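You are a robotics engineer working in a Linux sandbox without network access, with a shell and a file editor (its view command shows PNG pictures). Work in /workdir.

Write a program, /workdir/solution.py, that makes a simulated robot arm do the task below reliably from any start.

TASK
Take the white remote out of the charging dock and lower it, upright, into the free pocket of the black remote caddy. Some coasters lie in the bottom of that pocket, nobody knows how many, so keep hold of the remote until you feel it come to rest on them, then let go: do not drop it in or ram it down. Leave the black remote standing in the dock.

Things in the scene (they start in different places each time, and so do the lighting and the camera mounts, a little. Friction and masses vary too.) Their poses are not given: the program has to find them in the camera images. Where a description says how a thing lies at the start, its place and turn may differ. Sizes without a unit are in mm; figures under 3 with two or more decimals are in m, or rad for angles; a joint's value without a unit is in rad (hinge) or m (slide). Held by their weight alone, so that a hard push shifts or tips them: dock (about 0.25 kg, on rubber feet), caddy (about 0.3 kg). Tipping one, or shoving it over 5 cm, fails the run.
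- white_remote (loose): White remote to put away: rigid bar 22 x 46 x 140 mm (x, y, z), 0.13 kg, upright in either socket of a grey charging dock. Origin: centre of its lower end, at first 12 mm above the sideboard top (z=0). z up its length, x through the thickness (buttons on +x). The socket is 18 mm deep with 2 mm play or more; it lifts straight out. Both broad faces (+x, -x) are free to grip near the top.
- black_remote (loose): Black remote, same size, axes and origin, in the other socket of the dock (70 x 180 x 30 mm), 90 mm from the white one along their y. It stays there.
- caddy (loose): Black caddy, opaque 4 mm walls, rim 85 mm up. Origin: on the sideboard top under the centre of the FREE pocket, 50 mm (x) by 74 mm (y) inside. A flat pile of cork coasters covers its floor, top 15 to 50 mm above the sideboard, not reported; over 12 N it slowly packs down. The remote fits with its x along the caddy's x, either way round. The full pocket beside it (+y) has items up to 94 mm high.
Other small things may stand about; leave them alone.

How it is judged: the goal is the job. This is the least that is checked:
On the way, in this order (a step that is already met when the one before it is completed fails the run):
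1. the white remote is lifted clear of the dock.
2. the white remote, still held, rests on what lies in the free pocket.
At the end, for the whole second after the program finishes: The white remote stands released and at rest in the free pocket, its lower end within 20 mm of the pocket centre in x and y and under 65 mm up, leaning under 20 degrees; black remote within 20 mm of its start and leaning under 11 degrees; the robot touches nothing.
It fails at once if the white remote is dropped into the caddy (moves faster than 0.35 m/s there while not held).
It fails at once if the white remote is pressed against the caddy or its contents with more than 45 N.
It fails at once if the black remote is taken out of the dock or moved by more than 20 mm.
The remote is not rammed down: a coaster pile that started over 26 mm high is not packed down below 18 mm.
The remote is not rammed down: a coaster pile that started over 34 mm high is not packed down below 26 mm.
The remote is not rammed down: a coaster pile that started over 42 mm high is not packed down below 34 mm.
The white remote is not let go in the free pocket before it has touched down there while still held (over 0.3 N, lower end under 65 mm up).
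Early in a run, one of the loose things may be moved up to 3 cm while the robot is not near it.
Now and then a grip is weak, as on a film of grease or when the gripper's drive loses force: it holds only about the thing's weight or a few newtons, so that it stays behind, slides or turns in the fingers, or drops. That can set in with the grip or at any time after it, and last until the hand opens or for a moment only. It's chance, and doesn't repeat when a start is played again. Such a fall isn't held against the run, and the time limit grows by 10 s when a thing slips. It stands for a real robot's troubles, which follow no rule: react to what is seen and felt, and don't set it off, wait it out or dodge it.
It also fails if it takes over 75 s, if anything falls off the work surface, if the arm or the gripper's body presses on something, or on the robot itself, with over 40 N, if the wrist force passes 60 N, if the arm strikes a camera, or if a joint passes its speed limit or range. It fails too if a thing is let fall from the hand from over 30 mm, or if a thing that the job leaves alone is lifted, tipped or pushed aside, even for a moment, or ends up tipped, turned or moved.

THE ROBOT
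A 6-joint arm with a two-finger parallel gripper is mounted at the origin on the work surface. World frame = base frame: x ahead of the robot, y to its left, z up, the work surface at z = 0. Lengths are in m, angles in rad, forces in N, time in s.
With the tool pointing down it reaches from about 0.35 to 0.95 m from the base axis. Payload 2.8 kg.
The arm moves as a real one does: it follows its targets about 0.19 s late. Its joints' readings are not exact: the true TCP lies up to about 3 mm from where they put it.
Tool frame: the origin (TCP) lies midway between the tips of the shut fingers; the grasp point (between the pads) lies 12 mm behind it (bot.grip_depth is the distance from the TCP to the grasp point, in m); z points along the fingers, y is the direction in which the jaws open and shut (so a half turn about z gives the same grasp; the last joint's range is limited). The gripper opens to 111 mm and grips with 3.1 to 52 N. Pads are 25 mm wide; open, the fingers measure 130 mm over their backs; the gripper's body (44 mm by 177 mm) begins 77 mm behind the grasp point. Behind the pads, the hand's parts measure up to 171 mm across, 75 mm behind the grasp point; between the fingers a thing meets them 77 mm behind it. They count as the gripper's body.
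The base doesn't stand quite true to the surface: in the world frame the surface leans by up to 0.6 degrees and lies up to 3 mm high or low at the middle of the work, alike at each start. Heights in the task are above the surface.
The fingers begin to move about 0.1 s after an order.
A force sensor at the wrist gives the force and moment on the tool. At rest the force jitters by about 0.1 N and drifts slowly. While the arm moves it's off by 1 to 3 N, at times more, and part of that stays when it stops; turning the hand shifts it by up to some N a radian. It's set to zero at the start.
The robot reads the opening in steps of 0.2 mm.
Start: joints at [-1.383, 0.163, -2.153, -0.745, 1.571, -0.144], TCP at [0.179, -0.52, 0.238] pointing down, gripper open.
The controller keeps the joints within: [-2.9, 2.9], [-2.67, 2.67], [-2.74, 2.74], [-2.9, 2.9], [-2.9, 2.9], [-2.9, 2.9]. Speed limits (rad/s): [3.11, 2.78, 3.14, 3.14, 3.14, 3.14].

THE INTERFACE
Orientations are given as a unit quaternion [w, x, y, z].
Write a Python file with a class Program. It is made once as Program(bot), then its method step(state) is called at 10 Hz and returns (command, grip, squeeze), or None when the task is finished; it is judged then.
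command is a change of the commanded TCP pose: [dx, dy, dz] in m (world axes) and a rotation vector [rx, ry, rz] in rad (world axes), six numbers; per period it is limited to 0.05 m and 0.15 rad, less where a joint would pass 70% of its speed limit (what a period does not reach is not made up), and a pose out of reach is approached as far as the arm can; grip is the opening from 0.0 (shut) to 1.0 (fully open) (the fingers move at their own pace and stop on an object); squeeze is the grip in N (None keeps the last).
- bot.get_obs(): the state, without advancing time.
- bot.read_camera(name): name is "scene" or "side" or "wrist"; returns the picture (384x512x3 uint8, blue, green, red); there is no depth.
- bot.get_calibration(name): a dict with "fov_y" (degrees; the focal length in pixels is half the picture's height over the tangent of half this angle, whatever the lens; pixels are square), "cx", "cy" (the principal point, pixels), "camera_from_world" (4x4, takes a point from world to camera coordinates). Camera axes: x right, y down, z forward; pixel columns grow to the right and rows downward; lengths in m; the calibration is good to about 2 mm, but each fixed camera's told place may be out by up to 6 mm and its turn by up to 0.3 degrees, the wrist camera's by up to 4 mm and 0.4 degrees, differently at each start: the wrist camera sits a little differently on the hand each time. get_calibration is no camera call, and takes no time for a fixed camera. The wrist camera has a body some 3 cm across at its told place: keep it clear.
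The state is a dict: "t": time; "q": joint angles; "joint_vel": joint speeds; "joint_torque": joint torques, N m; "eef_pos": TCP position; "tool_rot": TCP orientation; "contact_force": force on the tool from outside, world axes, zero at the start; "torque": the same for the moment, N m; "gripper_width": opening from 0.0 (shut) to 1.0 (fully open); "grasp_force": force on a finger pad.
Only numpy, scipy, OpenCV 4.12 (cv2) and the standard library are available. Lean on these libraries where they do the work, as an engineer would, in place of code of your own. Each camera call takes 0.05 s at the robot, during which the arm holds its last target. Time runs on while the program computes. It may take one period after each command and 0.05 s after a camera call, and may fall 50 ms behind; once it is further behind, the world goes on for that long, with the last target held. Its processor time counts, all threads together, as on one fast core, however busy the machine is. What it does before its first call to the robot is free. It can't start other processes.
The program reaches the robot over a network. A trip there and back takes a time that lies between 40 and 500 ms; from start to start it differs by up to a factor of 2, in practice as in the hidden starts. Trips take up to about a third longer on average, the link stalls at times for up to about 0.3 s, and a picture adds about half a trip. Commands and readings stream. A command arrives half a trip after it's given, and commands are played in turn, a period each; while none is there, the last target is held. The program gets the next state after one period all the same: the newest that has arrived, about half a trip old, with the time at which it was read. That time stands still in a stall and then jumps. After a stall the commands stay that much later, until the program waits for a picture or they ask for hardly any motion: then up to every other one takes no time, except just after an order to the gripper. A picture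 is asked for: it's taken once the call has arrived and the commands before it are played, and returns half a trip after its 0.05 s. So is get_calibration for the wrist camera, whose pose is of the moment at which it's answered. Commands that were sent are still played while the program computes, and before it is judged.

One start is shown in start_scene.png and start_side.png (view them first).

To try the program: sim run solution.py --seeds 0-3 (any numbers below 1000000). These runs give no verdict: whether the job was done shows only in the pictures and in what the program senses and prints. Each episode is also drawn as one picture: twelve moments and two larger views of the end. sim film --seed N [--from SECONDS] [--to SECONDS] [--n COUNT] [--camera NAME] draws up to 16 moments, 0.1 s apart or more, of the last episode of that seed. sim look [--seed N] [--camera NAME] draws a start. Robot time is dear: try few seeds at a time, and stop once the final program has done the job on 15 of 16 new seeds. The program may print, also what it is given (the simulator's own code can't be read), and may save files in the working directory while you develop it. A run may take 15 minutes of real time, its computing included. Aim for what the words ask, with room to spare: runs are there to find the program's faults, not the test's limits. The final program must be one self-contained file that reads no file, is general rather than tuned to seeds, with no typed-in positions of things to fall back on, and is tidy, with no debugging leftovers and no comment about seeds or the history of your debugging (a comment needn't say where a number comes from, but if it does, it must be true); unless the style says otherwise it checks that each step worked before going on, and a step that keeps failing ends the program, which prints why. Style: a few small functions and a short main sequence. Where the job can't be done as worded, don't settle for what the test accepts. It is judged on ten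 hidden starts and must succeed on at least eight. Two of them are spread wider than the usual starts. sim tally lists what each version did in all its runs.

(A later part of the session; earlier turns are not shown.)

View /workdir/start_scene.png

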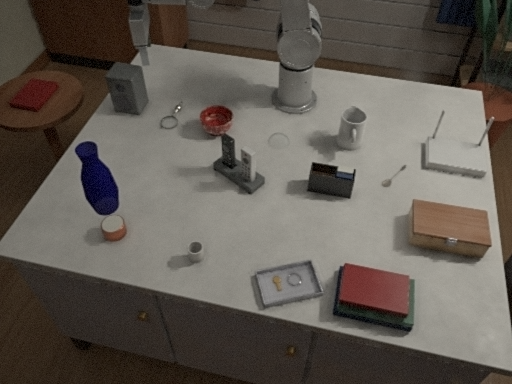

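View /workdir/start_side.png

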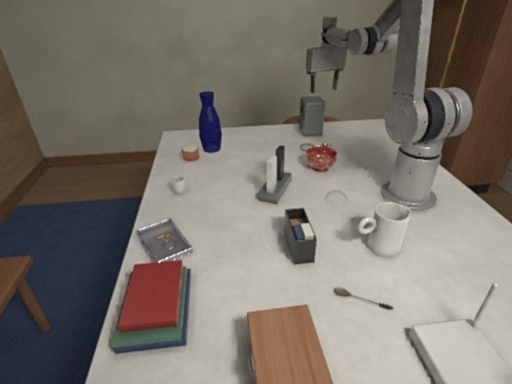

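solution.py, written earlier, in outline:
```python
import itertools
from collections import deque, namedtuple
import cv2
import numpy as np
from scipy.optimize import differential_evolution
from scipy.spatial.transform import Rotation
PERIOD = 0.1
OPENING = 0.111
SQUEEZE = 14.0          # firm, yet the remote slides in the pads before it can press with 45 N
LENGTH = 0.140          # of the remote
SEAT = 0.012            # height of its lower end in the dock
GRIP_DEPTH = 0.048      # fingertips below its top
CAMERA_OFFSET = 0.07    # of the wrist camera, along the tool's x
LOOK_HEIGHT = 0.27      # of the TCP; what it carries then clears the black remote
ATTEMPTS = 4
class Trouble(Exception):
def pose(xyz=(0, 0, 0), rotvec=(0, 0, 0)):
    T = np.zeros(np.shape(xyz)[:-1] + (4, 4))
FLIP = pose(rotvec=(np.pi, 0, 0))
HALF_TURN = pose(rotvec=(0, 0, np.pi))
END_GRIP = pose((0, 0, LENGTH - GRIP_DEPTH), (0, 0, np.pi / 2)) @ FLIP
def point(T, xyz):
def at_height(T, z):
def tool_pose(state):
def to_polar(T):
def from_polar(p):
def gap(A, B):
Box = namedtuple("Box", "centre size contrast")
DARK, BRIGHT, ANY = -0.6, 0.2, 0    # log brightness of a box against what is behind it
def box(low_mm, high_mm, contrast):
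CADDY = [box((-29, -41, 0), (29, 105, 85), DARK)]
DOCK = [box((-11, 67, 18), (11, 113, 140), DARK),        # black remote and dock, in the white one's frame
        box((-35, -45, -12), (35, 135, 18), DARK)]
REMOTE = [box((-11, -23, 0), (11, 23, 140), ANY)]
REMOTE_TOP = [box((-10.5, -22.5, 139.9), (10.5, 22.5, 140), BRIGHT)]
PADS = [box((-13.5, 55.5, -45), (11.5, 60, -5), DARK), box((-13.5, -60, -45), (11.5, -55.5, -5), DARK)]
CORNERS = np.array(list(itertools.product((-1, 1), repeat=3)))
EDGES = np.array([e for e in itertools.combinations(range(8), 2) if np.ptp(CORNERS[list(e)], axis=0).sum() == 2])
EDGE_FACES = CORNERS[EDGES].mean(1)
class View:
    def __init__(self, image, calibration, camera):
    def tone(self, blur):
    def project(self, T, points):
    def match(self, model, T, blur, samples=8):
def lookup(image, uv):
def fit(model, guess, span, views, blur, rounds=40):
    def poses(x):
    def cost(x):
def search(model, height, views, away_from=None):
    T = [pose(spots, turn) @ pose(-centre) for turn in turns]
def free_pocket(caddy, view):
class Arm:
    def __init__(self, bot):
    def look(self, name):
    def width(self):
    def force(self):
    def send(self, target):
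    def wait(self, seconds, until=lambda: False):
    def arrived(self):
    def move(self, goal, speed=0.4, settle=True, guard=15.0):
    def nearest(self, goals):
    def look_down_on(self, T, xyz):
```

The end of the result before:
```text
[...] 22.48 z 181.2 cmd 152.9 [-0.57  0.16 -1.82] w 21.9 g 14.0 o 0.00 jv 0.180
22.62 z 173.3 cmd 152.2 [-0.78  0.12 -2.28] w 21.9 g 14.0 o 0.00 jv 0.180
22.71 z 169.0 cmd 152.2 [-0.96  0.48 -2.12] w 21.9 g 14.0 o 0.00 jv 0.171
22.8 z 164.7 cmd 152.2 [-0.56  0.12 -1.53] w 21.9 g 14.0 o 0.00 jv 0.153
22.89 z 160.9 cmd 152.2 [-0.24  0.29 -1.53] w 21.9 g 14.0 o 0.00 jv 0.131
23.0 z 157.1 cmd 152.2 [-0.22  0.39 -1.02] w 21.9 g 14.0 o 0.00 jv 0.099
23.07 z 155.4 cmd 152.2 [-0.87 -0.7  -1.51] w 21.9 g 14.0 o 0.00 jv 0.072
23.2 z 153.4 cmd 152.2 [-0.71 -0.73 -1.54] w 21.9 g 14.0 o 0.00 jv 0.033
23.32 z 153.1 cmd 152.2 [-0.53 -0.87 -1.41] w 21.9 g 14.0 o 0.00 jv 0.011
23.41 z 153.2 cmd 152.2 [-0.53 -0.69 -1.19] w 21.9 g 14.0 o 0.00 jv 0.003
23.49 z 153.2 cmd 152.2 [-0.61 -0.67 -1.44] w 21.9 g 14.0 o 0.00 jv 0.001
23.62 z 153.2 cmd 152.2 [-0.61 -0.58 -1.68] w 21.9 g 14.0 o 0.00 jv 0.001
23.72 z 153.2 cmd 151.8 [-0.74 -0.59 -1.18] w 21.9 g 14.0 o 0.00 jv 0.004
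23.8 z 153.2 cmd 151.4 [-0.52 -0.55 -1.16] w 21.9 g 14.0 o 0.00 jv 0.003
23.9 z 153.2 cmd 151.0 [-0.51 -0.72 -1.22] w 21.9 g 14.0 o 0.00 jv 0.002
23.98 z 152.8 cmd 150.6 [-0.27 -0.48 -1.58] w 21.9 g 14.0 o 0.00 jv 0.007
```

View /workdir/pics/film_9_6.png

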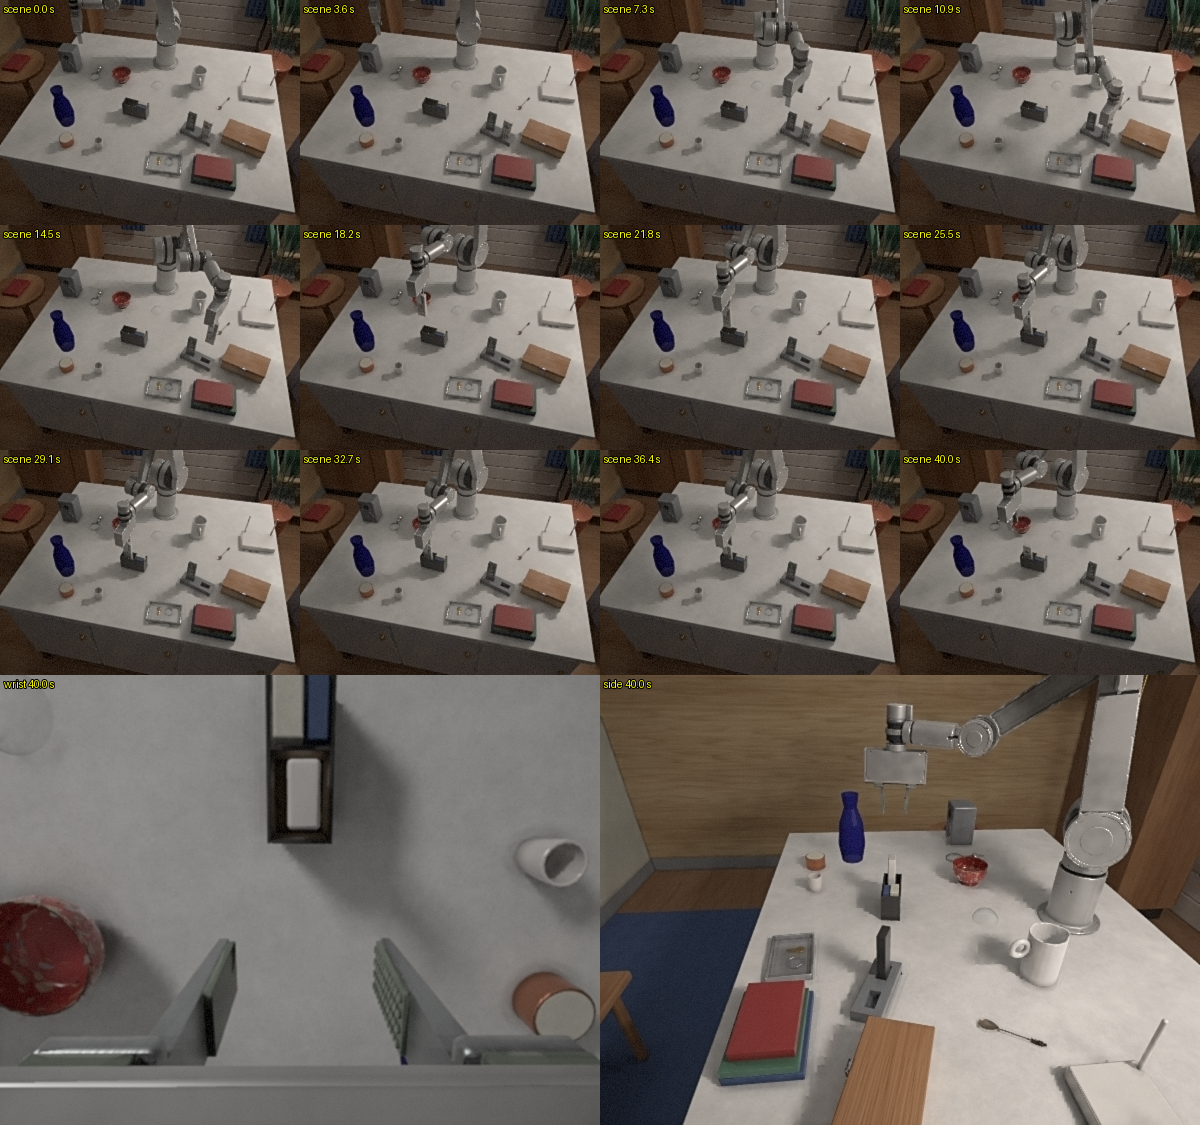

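```bash
cd /workdir; cat > dev/util.py <<'E'
import sys,pickle; sys.path.insert(0,'.')
from solution import *
np.set_printoptions(precision=4,suppress=True,linewidth=170)
def load(k):
    rec,log=pickle.load(open(f'data/run{k}.pkl','rb'))
    for r in rec: r['v']=View(r['im'],r['cal'],r['cam']); r['T']=tool_pose(r['st'])
    return rec,log
def draw(im,v,model,T,k=1,col=(0,255,0)):
    for b in model:
        c=v.project(T,b.centre+CORNERS*b.size/2)
        c=((c+.5)*k-.5)*16
        for i,j in EDGES: cv2.line(im,tuple(c[i].astype(int)),tuple(c[j].astype(int)),col,1,cv2.LINE_AA,4)
def big(im,k,a=1.3): return cv2.resize(cv2.convertScaleAbs(im,alpha=a),None,fx=k,fy=k,interpolation=cv2.INTER_CUBIC)
def sheet(I,n,name='m.png'):
    I=I+[I[0]*0]*(-len(I)%n); cv2.imwrite(name,np.vstack([np.hstack(I[i:i+n]) for i in range(0,len(I),n)]))
E
cat > dev/t3.py <<'E'
from util import *
SIDE=[box((22.9,-10.5,-48),(23,10.5,92),ANY)]
I=[]
for k in range(6):
    rec,log=load(k)
    H=[r for r in rec if r['holding']]
    for r in (H[0],H[-2],H[-1]):
        g=r['T']@pose((0,0,0.018))
        F,s=fit(SIDE,g,(.008,.002,.028,0,.35,0),[r['v']],1,80)
        d=gap(np.eye(4),np.linalg.inv(r['T'])@F); print(k,d,round(s,2))
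        b=big(r['im'],2); draw(b,r['v'],SIDE,F,2); I.append(b[260:690,400:620])
sheet(I,9)
E
python3 dev/t3.py
```

View /workdir/m.png

```text
0 [-0.001  -0.0019  0.0001 -0.     -0.0179 -0.    ] 0.65
0 [-0.0008 -0.0017  0.0023  0.      0.0012  0.    ] 0.66
0 [-0.0001 -0.0018  0.0002  0.     -0.0012 -0.    ] 0.74
1 [ 0.0066  0.0006  0.0428 -0.     -0.1321  0.    ] 0.67
1 [-0.0031 -0.0008  0.0149 -0.      0.013  -0.    ] 0.6
1 [ 0.001  -0.0014 -0.0009 -0.      0.0023  0.    ] 0.7
2 [ 0.0076  0.0003  0.0459 -0.     -0.1721 -0.    ] 0.67
2 [-0.0022 -0.0005  0.0016  0.      0.004  -0.    ] 0.65
2 [ 0.0001 -0.0005 -0.0049  0.     -0.0024  0.    ] 0.73
3 [-0.0004 -0.0007  0.0052  0.     -0.001  -0.    ] 0.69
3 [ 0.0074 -0.0009  0.0459  0.     -0.1708  0.    ] 0.81
3 [ 0.0069  0.0003  0.0457 -0.     -0.1791  0.    ] 0.79
4 [ 0.0042  0.0005  0.0459 -0.     -0.1879 -0.    ] 0.75
4 [ 0.0051 -0.0004  0.0459  0.     -0.1837 -0.    ] 0.77
4 [-0.0008 -0.0004  0.0011 -0.     -0.0132  0.    ] 0.72
5 [ 0.004  -0.0011  0.0443  0.     -0.1939  0.    ] 0.63
5 [ 0.0047 -0.      0.0307  0.      0.327  -0.    ] 0.67
5 [ 0.0013  0.0002 -0.0088  0.     -0.0058 -0.    ] 0.71
```

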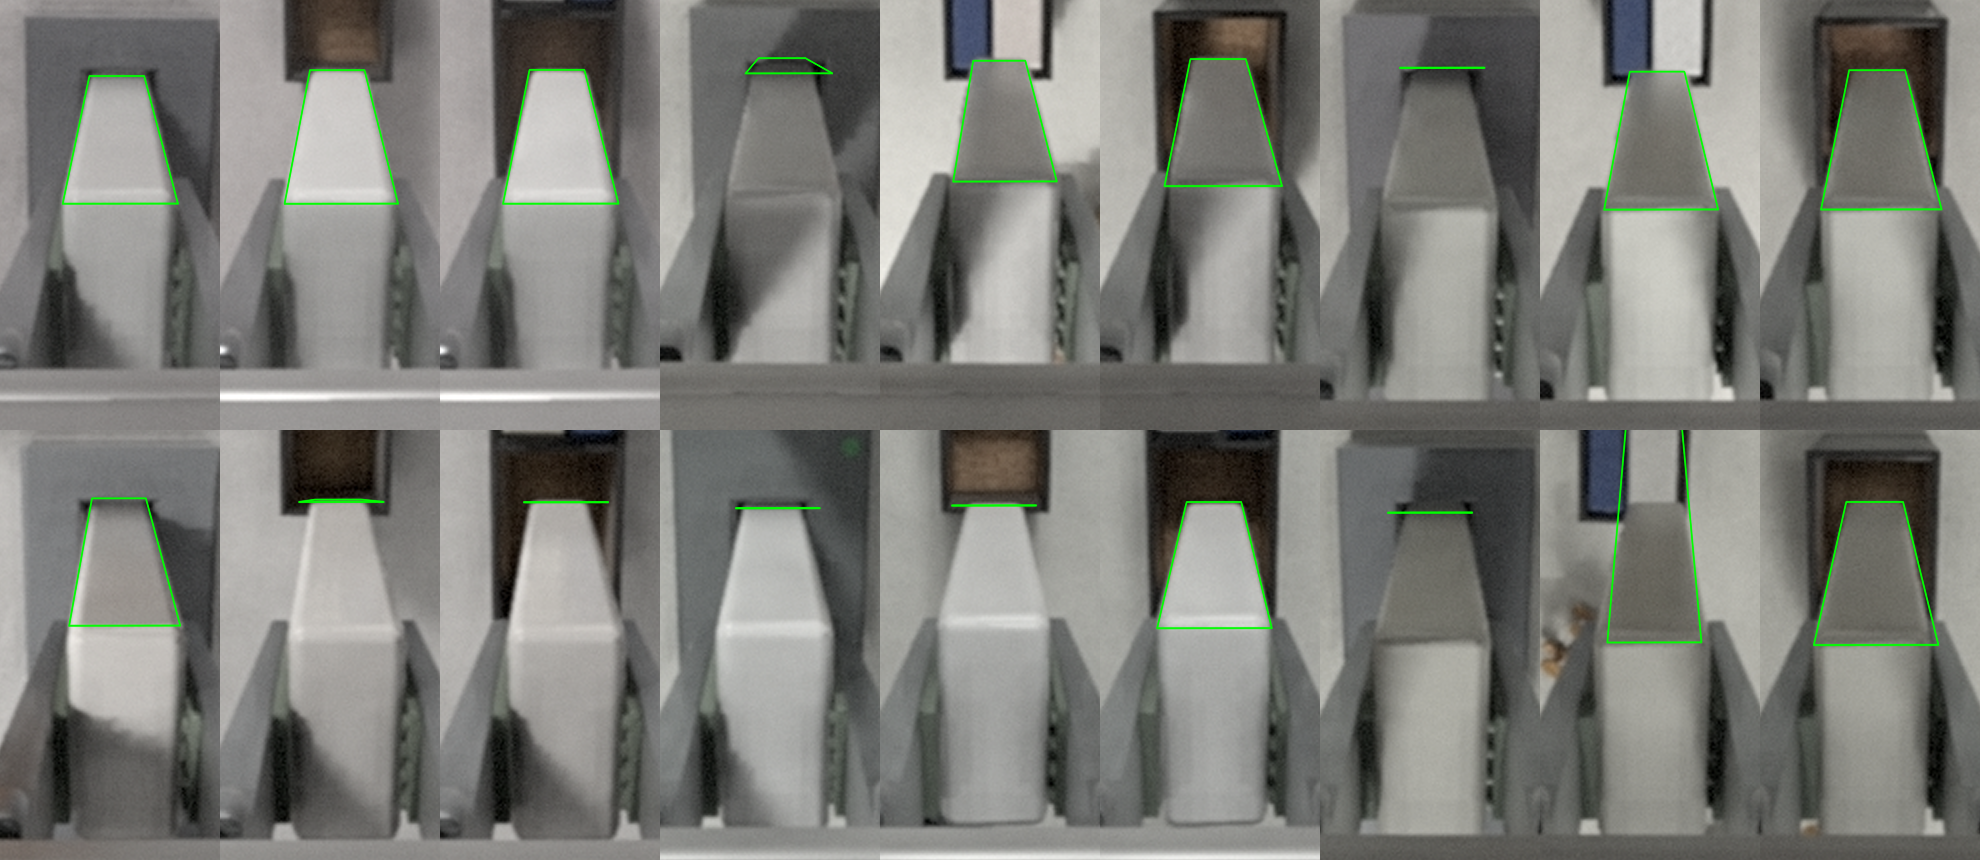

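```bash
cd /workdir; cat > dev/t3.py <<'E'
from util import *
SIDE=[box((-22.5,-10.5,-48),(22.5,10.5,92),ANY)]
I=[]
for k in range(6):
    rec,log=load(k)
    H=[r for r in rec if r['holding']]
    for r in (H[0],H[-2],H[-1]):
        r['v'].colour[328:]=np.nan
        g=r['T']@pose((0,0,0.018))
        F,s=fit(SIDE,g,(.003,.002,.028,0,.35,0),[r['v']],1,80)
        g=r['T']
        F0,s0=fit(SIDE,g,(.003,.002,.006,0,.03,0),[r['v']],1,80)
        d=gap(np.eye(4),np.linalg.inv(r['T'])@F); print(k,d,round(s,2),gap(np.eye(4),np.linalg.inv(r['T'])@F0),round(s0,2))
        b=big(r['im'],2); draw(b,r['v'],SIDE,F,2); I.append(b[260:690,400:620])
sheet(I,9)
E
python3 dev/t3.py
```

View /workdir/m.png

```text
0 [ 0.     -0.002   0.0133  0.     -0.0487 -0.    ] 0.6 [-0.0009 -0.002   0.0016 -0.     -0.0172  0.    ] 0.52
0 [-0.0021 -0.002   0.0205  0.      0.0333  0.    ] 0.56 [-0.0012 -0.0018  0.0059 -0.      0.0142  0.    ] 0.52
0 [ 0.0022 -0.002   0.0105 -0.     -0.0418 -0.    ] 0.62 [-0.0011 -0.0016  0.0058  0.      0.0139 -0.    ] 0.55
1 [ 0.0009 -0.0016  0.0121 -0.     -0.0125  0.    ] 0.59 [ 0.0023 -0.0013  0.0059 -0.     -0.0171  0.    ] 0.57
1 [-0.0023 -0.0014  0.0179 -0.      0.0338 -0.    ] 0.64 [ 0.0023 -0.001   0.006   0.     -0.0098 -0.    ] 0.55
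1 [ 0.0006 -0.0009  0.0121 -0.     -0.006  -0.    ] 0.68 [ 0.002  -0.0009  0.006  -0.     -0.0192  0.    ] 0.63
2 [-0.0003 -0.0007 -0.0006 -0.      0.0169 -0.    ] 0.57 [-0.0002 -0.0007 -0.0009  0.      0.0166 -0.    ] 0.57
2 [-0.0021 -0.0001  0.008  -0.     -0.007  -0.    ] 0.59 [-0.0029 -0.0002  0.006   0.      0.013  -0.    ] 0.58
2 [ 0.0022 -0.0001  0.0051  0.     -0.041   0.    ] 0.62 [-0.0013 -0.0005  0.0011  0.      0.0089  0.    ] 0.62
3 [-0.0004 -0.0013  0.0067 -0.      0.0017 -0.    ] 0.66 [-0.     -0.0013  0.006   0.     -0.0001 -0.    ] 0.66
3 [-0.0006 -0.0013  0.0067  0.     -0.0013 -0.    ] 0.58 [ 0.     -0.0014  0.006  -0.      0.0023 -0.    ] 0.58
3 [ 0.0028 -0.0013  0.007  -0.     -0.0334 -0.    ] 0.67 [ 0.003  -0.0013  0.006  -0.     -0.0299 -0.    ] 0.67
4 [-0.0018 -0.0012  0.0073  0.     -0.0276 -0.    ] 0.63 [-0.0016 -0.001   0.0059 -0.     -0.0262 -0.    ] 0.63
4 [-0.002  -0.0004  0.0076 -0.     -0.0013  0.    ] 0.62 [-0.0004 -0.0004  0.006  -0.     -0.0281  0.    ] 0.61
4 [ 0.0001 -0.0004  0.006  -0.     -0.0211  0.    ] 0.66 [ 0.0001 -0.0004  0.0056  0.     -0.0254 -0.    ] 0.66
5 [-0.003   0.      0.0021 -0.     -0.008   0.    ] 0.56 [-0.003   0.      0.0022 -0.     -0.0075  0.    ] 0.56
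5 [-0.0015  0.0002  0.0112 -0.      0.0709 -0.    ] 0.59 [-0.0029  0.0002  0.006   0.      0.009  -0.    ] 0.58
5 [ 0.0023 -0.      0.01    0.     -0.0463 -0.    ] 0.63 [-0.0001 -0.0001  0.0059  0.     -0.0101 -0.    ] 0.62
```

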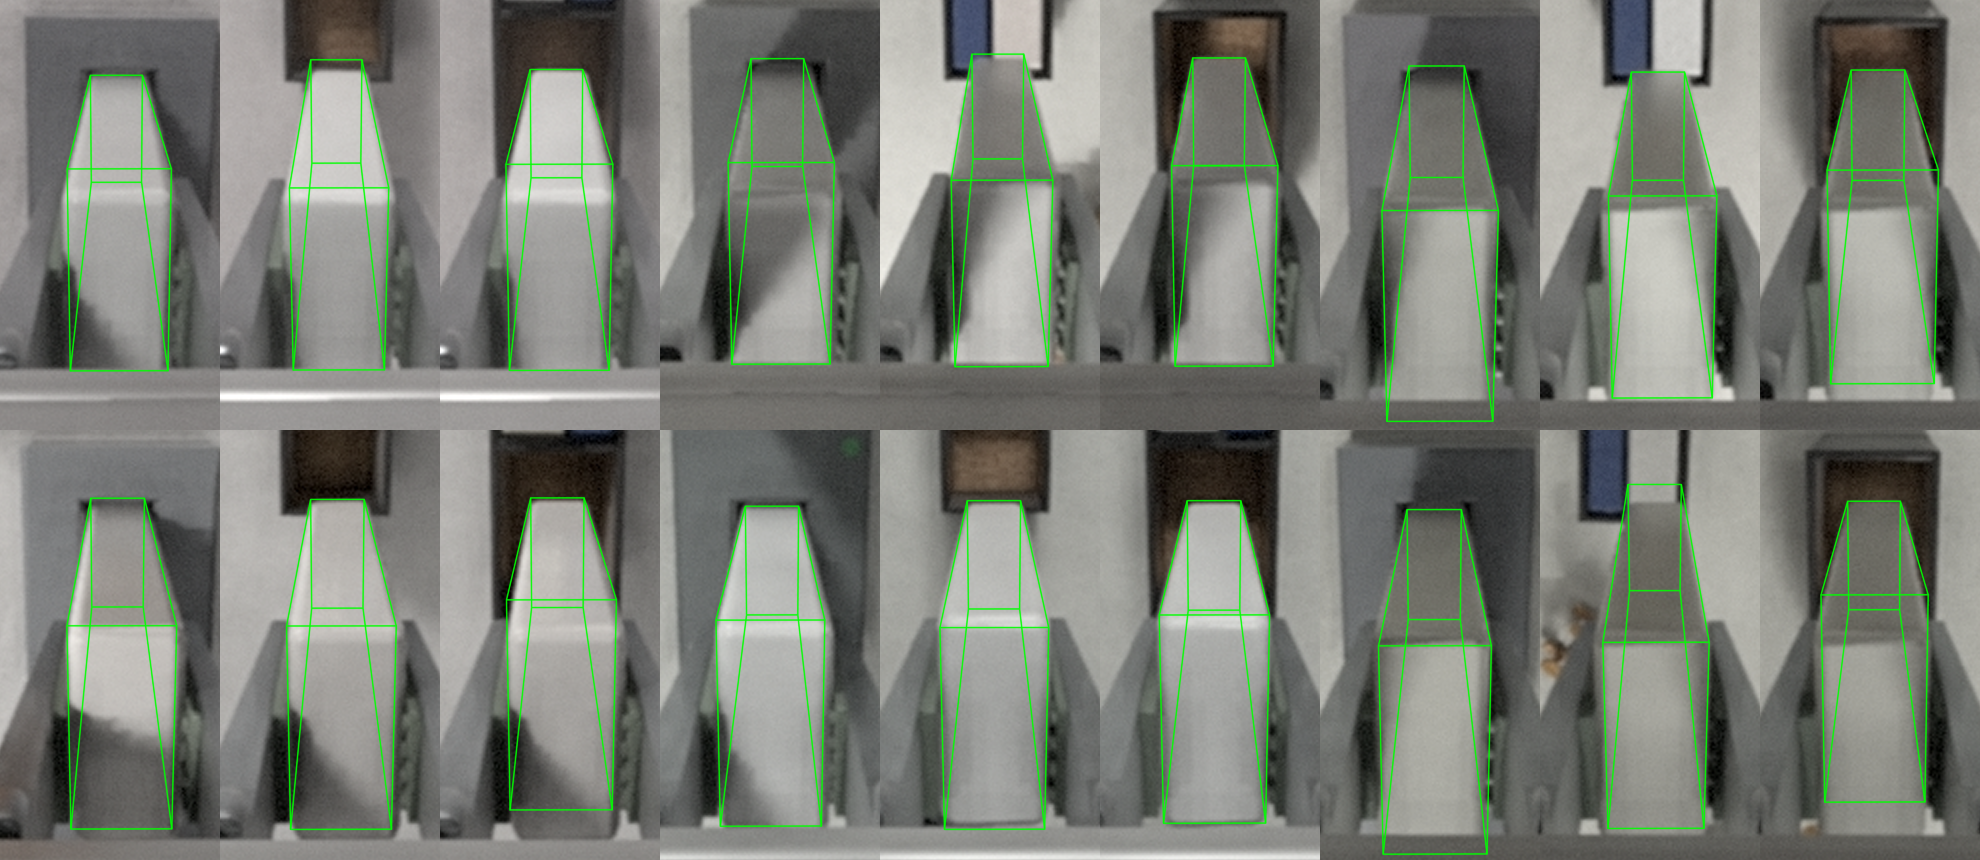

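```bash
cd /workdir; cat > dev/drop_job.py <<'E'

def job(bot):
    global SQUEEZE
    arm = Arm(bot)
    align_camera(arm)
    remote, caddy, before = survey(arm)
    yield from arm.move(at_height(arm.target, LOOK_HEIGHT + 0.03), settle=False)
    remote, _ = yield from measure(arm, REMOTE_TOP, remote, 0.35, "white remote")
    grip = arm.nearest([remote @ END_GRIP, remote @ END_GRIP @ HALF_TURN])
    arm.opening = 0.06
    yield from arm.move(grip @ pose((0, 0, -GRIP_DEPTH - 0.03)), settle=False)
    yield from arm.move(grip, 0.12, guard=8)
    SQUEEZE=4.0; arm.opening = 0
    yield from arm.wait(1.5)
    f0=arm.force(); F=[]
    for i in range(12):
        yield from arm.send(pose((0,0,-0.0006*(i<9)))@arm.target); F.append(arm.state['contact_force'][2]-f0[2])
    for i in range(3):
        yield from arm.send(arm.target); F.append(arm.state['contact_force'][2]-f0[2])
    print('press',np.round(F,1),arm.state['grasp_force'])
    SQUEEZE=14.0
    def carry():
        yield from arm.move(pose((0, 0, 0.025)) @ grip, 0.06, settle=False)
        yield from arm.move(at_height(grip, LOOK_HEIGHT), 0.25, settle=False)
        yield from arm.look_down_on(caddy,CADDY[0].centre)
    arm.holding=False
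    g=carry(); k=int(abs(remote[0,3])*1e5)%24+13; print('drop at step',k)
    c=next(g)
    for i in range(k+5):
        if i==k: arm.opening=0.04
        st=yield (c[0],arm.opening/OPENING,c[2])
        if i==k+4: at=tool_pose(st)
        try: c=g.send(st)
        except StopIteration: break
    yield c
    arm.opening=OPENING
    print('dropped',at[:3,3])
    yield from arm.move(at_height(arm.target,0.42)@pose((-0.07,0,0)))
    for n in ('wrist','scene','side'): arm.look(n)
    yield from arm.move(at_height(arm.target,0.3)@pose((0,0.1,0)))
    arm.look('wrist')
    yield from arm.move(arm.target@pose((0,-0.2,0)))
    arm.look('wrist')
E
cat solution.py dev/drop_job.py dev/rec.py > dev/drop.py; sim run dev/drop.py --seeds 10-17 | grep -v -e pads -e drawn -e printed
cat > dev/t4.py <<'E'
from util import *
I=[]
for k in map(int,sys.argv[1:]):
    rec,log=load(k); I+=[big(rec[i]['im'],1) for i in (-5,-2,-4,-3)]
sheet(I,4)
E
python3 dev/t4.py 6 7 8 9; cp m.png z.png;  python3 dev/t4.py 10 11 12 13
```

View /workdir/z.png

View /workdir/m.png

```text
seed 10: ran (24.76 s, 0.28 s of it while the program computed)
  peaks (forces smoothed over 0.04 s; joint_speed as a share of its limit): {'wrist_N': 9.57, 'joint_speed': 0.32}
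    survey [ 0.5004 -0.1957] 0.372531337504705 [0.5795 0.2054] 0.21068705736192747
    white remote 6.9083 [0.575  0.194  0.0109] [-0.0045 -0.0114 -0.0011  0.      0.      0.0178] 0.6645543647029665
    press [ 0.1  0.3 -0.2 -0.1  0.2  1.4  6.9  7.5  7.6  7.7  7.6  7.6  8.   7.5  8. ] 4.023151443179813
    drop at step 32
    dropped [ 0.5608 -0.1272  0.2721]
    saved run 9
seed 11: ran (22.42 s, 0.34 s of it while the program computed)
  peaks (forces smoothed over 0.04 s; joint_speed as a share of its limit): {'wrist_N': 13.33, 'joint_speed': 0.21}
    survey [ 0.393  -0.1819] 0.4423549850764692 [0.6067 0.2821] 0.3386017368238514
    white remote 6.9833 [0.6041 0.2815 0.012 ] [-0.0027 -0.0006  0.      0.      0.     -0.0019] 0.6827427579333586
    press [ 0.1 -0.   0.  -0.1  0.7  7.1  7.5  7.1  7.4  7.7  7.5  7.9  7.7  7.7  8. ] 4.035898149898003
    drop at step 13
    dropped [0.6046 0.2814 0.1934]
    saved run 7
seed 12: ran (20.36 s, 0.23 s of it while the program computed)
  peaks (forces smoothed over 0.04 s; joint_speed as a share of its limit): {'wrist_N': 11.84, 'joint_speed': 0.29}
    survey [0.5451 0.3556] 0.3662122515540077 [ 0.5894 -0.1718] 0.30132009825854145
    white remote 5.325 [ 0.5823 -0.1705  0.0164] [-0.0071  0.0013  0.0044  0.      0.     -0.0132] 0.6816573475641775
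    press [0.3 0.  0.1 0.  3.1 8.5 8.2 8.  8.  8.5 7.9 7.9 7.7 8.  7.8] 4.02833221191031
    drop at step 15
    dropped [ 0.5831 -0.1712  0.235 ]
    saved run 6
seed 13: ran (23.44 s, 0.66 s of it while the program computed)
  peaks (forces smoothed over 0.04 s; joint_speed as a share of its limit): {'wrist_N': 12.57, 'joint_speed': 0.32}
    survey [0.6475 0.3083] 0.45755987780204316 [ 0.3864 -0.175 ] 0.37631604414691455
    white remote 5.5917 [ 0.388  -0.1741  0.0205] [0.0016 0.0009 0.0085 0.     0.     0.0108] 0.6629322348127813
    press [0.2 0.  0.2 1.5 6.  7.8 8.4 8.3 8.4 8.4 8.4 7.8 8.2 8.9 8.6] 4.029573519253518
    drop at step 33
    dropped [ 0.5698 -0.0122  0.2721]
    saved run 8
seed 14: ran (21.22 s, 0.34 s of it while the program computed)
  peaks (forces smoothed over 0.04 s; joint_speed as a share of its limit): {'wrist_N': 16.26, 'joint_speed': 0.25}
    survey [0.5964 0.2981] 0.3818780924232408 [ 0.6006 -0.2838] 0.3334881911514813
    white remote 5.25 [ 0.5948 -0.2888  0.0124] [-0.0058 -0.005   0.0004  0.      0.      0.0025] 0.6431849236164517
    press [ 0.1  0.3 -0.   0.2 -0.   5.9  8.4  7.9  8.4  8.3  8.3  8.5  8.1  8.1  8.6] 4.029559745940787
    drop at step 17
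    dropped [ 0.5955 -0.2897  0.2557]
    saved run 11
seed 15: stopped at 15.87 s: the program stopped with an error, or used up its computing time (15.87 s, 0.28 s of it while the program computed)
  peaks (forces smoothed over 0.04 s; joint_speed as a share of its limit): {'wrist_N': 10.5, 'joint_speed': 0.28}
    Traceback (most recent call last):
      File "/workdir/dev/drop.py", line 455, in step
        r=super().step(st); r=s.inject(st,r); s.log.append((st,r))
      File "/workdir/dev/drop.py", line 380, in step
        command = self.job.send(state if self.started else None)
      File "/workdir/dev/drop.py", line 424, in job
        print('dropped',at[:3,3])
                        ^^
    UnboundLocalError: cannot access local variable 'at' where it is not associated with a value
    survey [ 0.5224 -0.0519] 0.4005262719601329 [0.5228 0.1646] 0.2948829142728889
    white remote 5.9583 [0.5242 0.1546 0.0145] [ 0.0013 -0.0101  0.0025  0.      0.     -0.0215] 0.6562066483137617
    press [0.1 0.1 0.2 0.1 1.5 6.1 6.  6.  6.2 6.5 5.9 6.1 6.7 6.4 6.5] 4.0226468783657765
    drop at step 36
seed 16: ran (22.3 s, 0.37 s of it while the program computed)
  peaks (forces smoothed over 0.04 s; joint_speed as a share of its limit): {'wrist_N': 12.3, 'joint_speed': 0.29}
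    survey [0.4177 0.3713] 0.3825362301479724 [ 0.4237 -0.1802] 0.3381874619934323
    white remote 5.2583 [ 0.4159 -0.1841  0.0156] [-0.0079 -0.0038  0.0036  0.      0.     -0.0181] 0.6433466865704607
    press [ 0.  -0.1 -0.  -0.   0.7  7.8  7.8  8.3  7.8  7.5  7.2  7.7  7.3  7.6  8.2] 4.026363714365289
    drop at step 30
    dropped [0.4953 0.0009 0.2698]
    saved run 12
seed 17: ran (21.45 s, 0.53 s of it while the program computed)
  peaks (forces smoothed over 0.04 s; joint_speed as a share of its limit): {'wrist_N': 10.13, 'joint_speed': 0.34}
    survey [ 0.455  -0.1211] 0.42257904452403744 [0.4344 0.0779] 0.35125708711639336
    white remote 5.8 [0.4296 0.0764 0.0153] [-0.0048 -0.0015  0.0033  0.      0.      0.0103] 0.6749241509447449
    press [0.  0.1 0.  0.3 6.  7.1 6.9 7.  6.8 6.9 6.7 6.9 6.8 7.2 6.8] 4.011395797133446
    drop at step 17
    dropped [0.4305 0.0762 0.2635]
    saved run 10
8 run
Traceback (most recent call last):
  File "/workdir/dev/t4.py", line 4, in <module>
    rec,log=load(k); I+=[big(rec[i]['im'],1) for i in (-5,-2,-4,-3)]
            ~~~~^^^
  File "/workdir/dev/util.py", line 5, in load
    rec,log=pickle.load(open(f'data/run{k}.pkl','rb'))
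                        ~~~~^^^^^^^^^^^^^^^^^^^^^^^^^
FileNotFoundError: [Errno 2] No such file or directory: 'data/run13.pkl'
```

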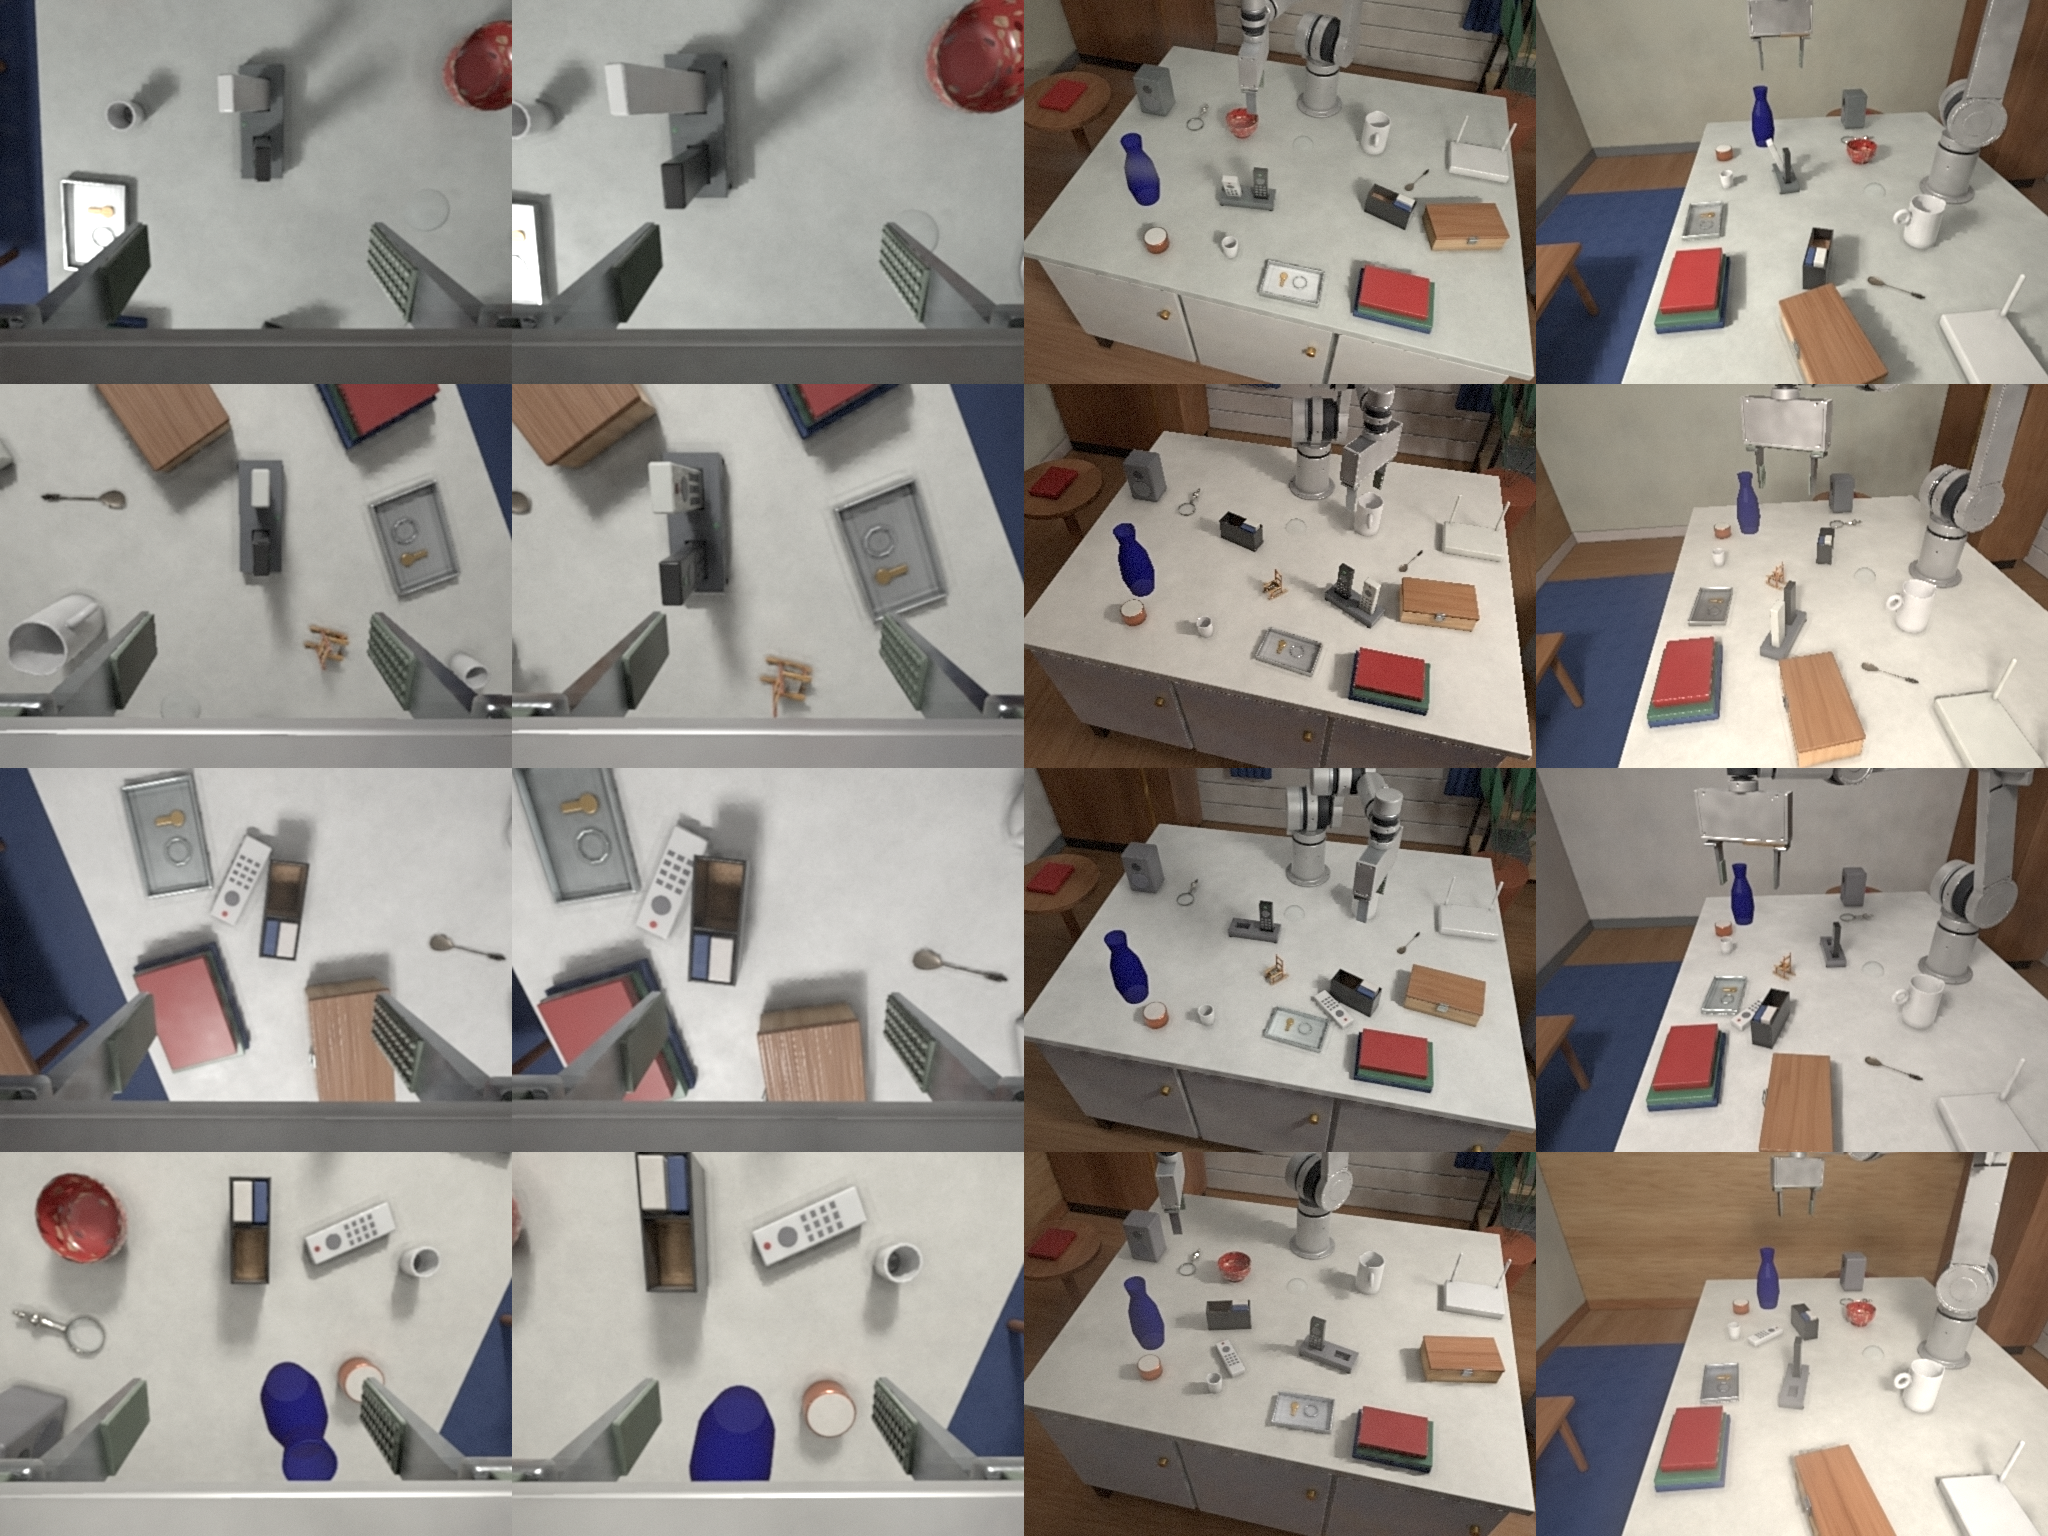

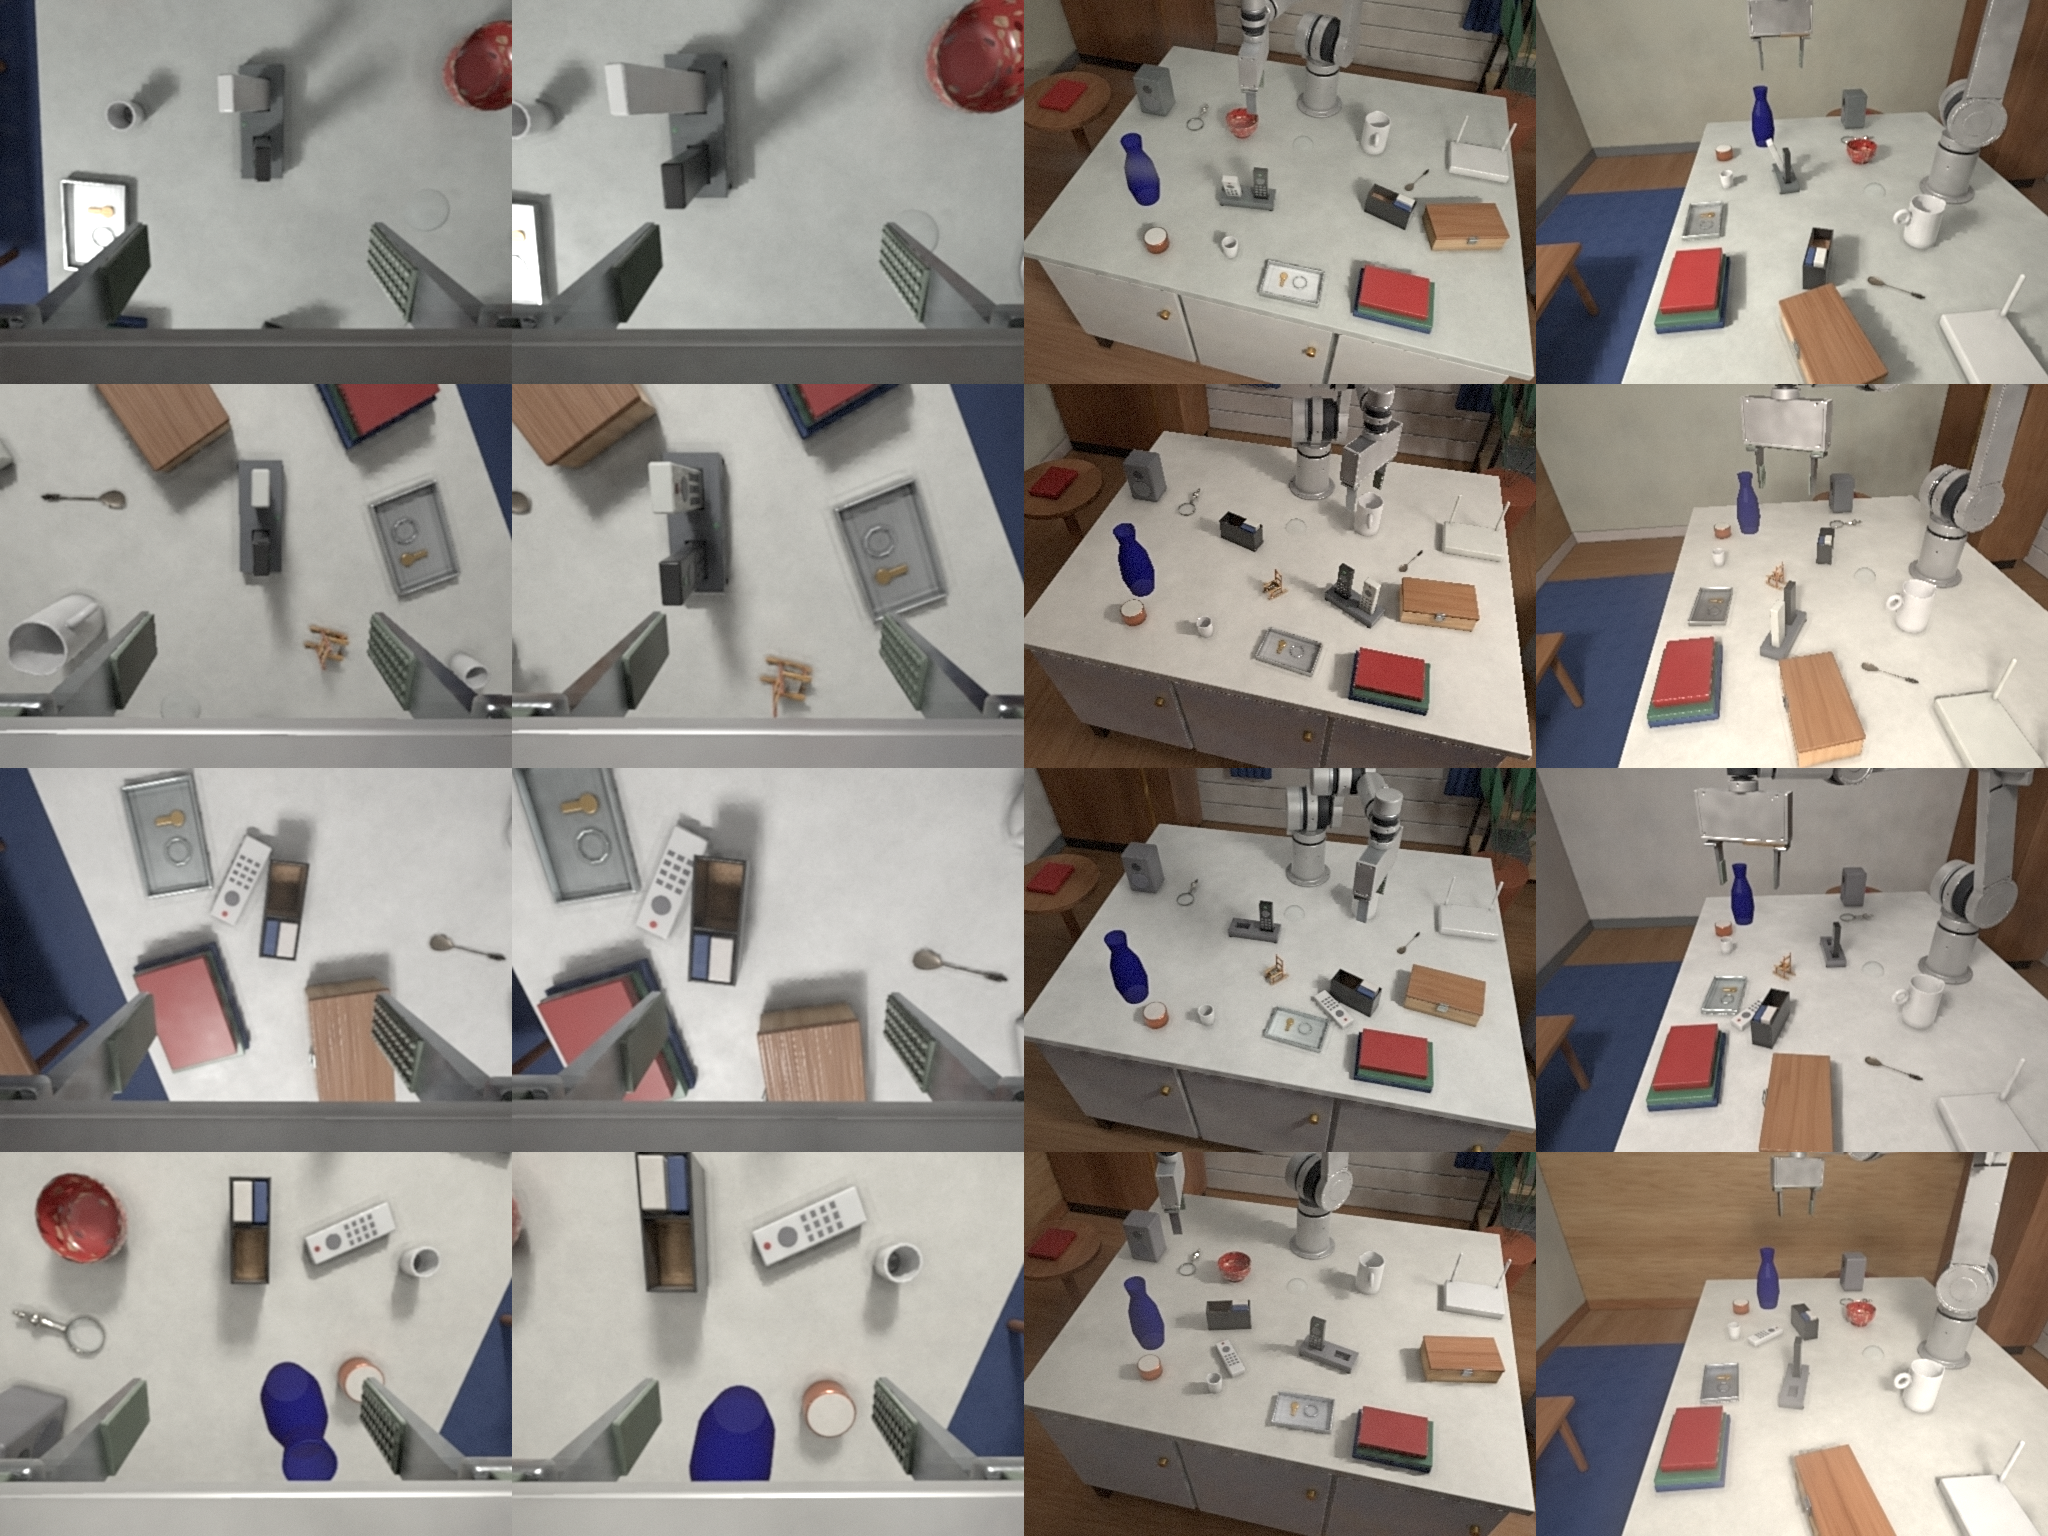

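```bash
cd /workdir; python3 dev/t4.py 10 11 12
```

View /workdir/m.png

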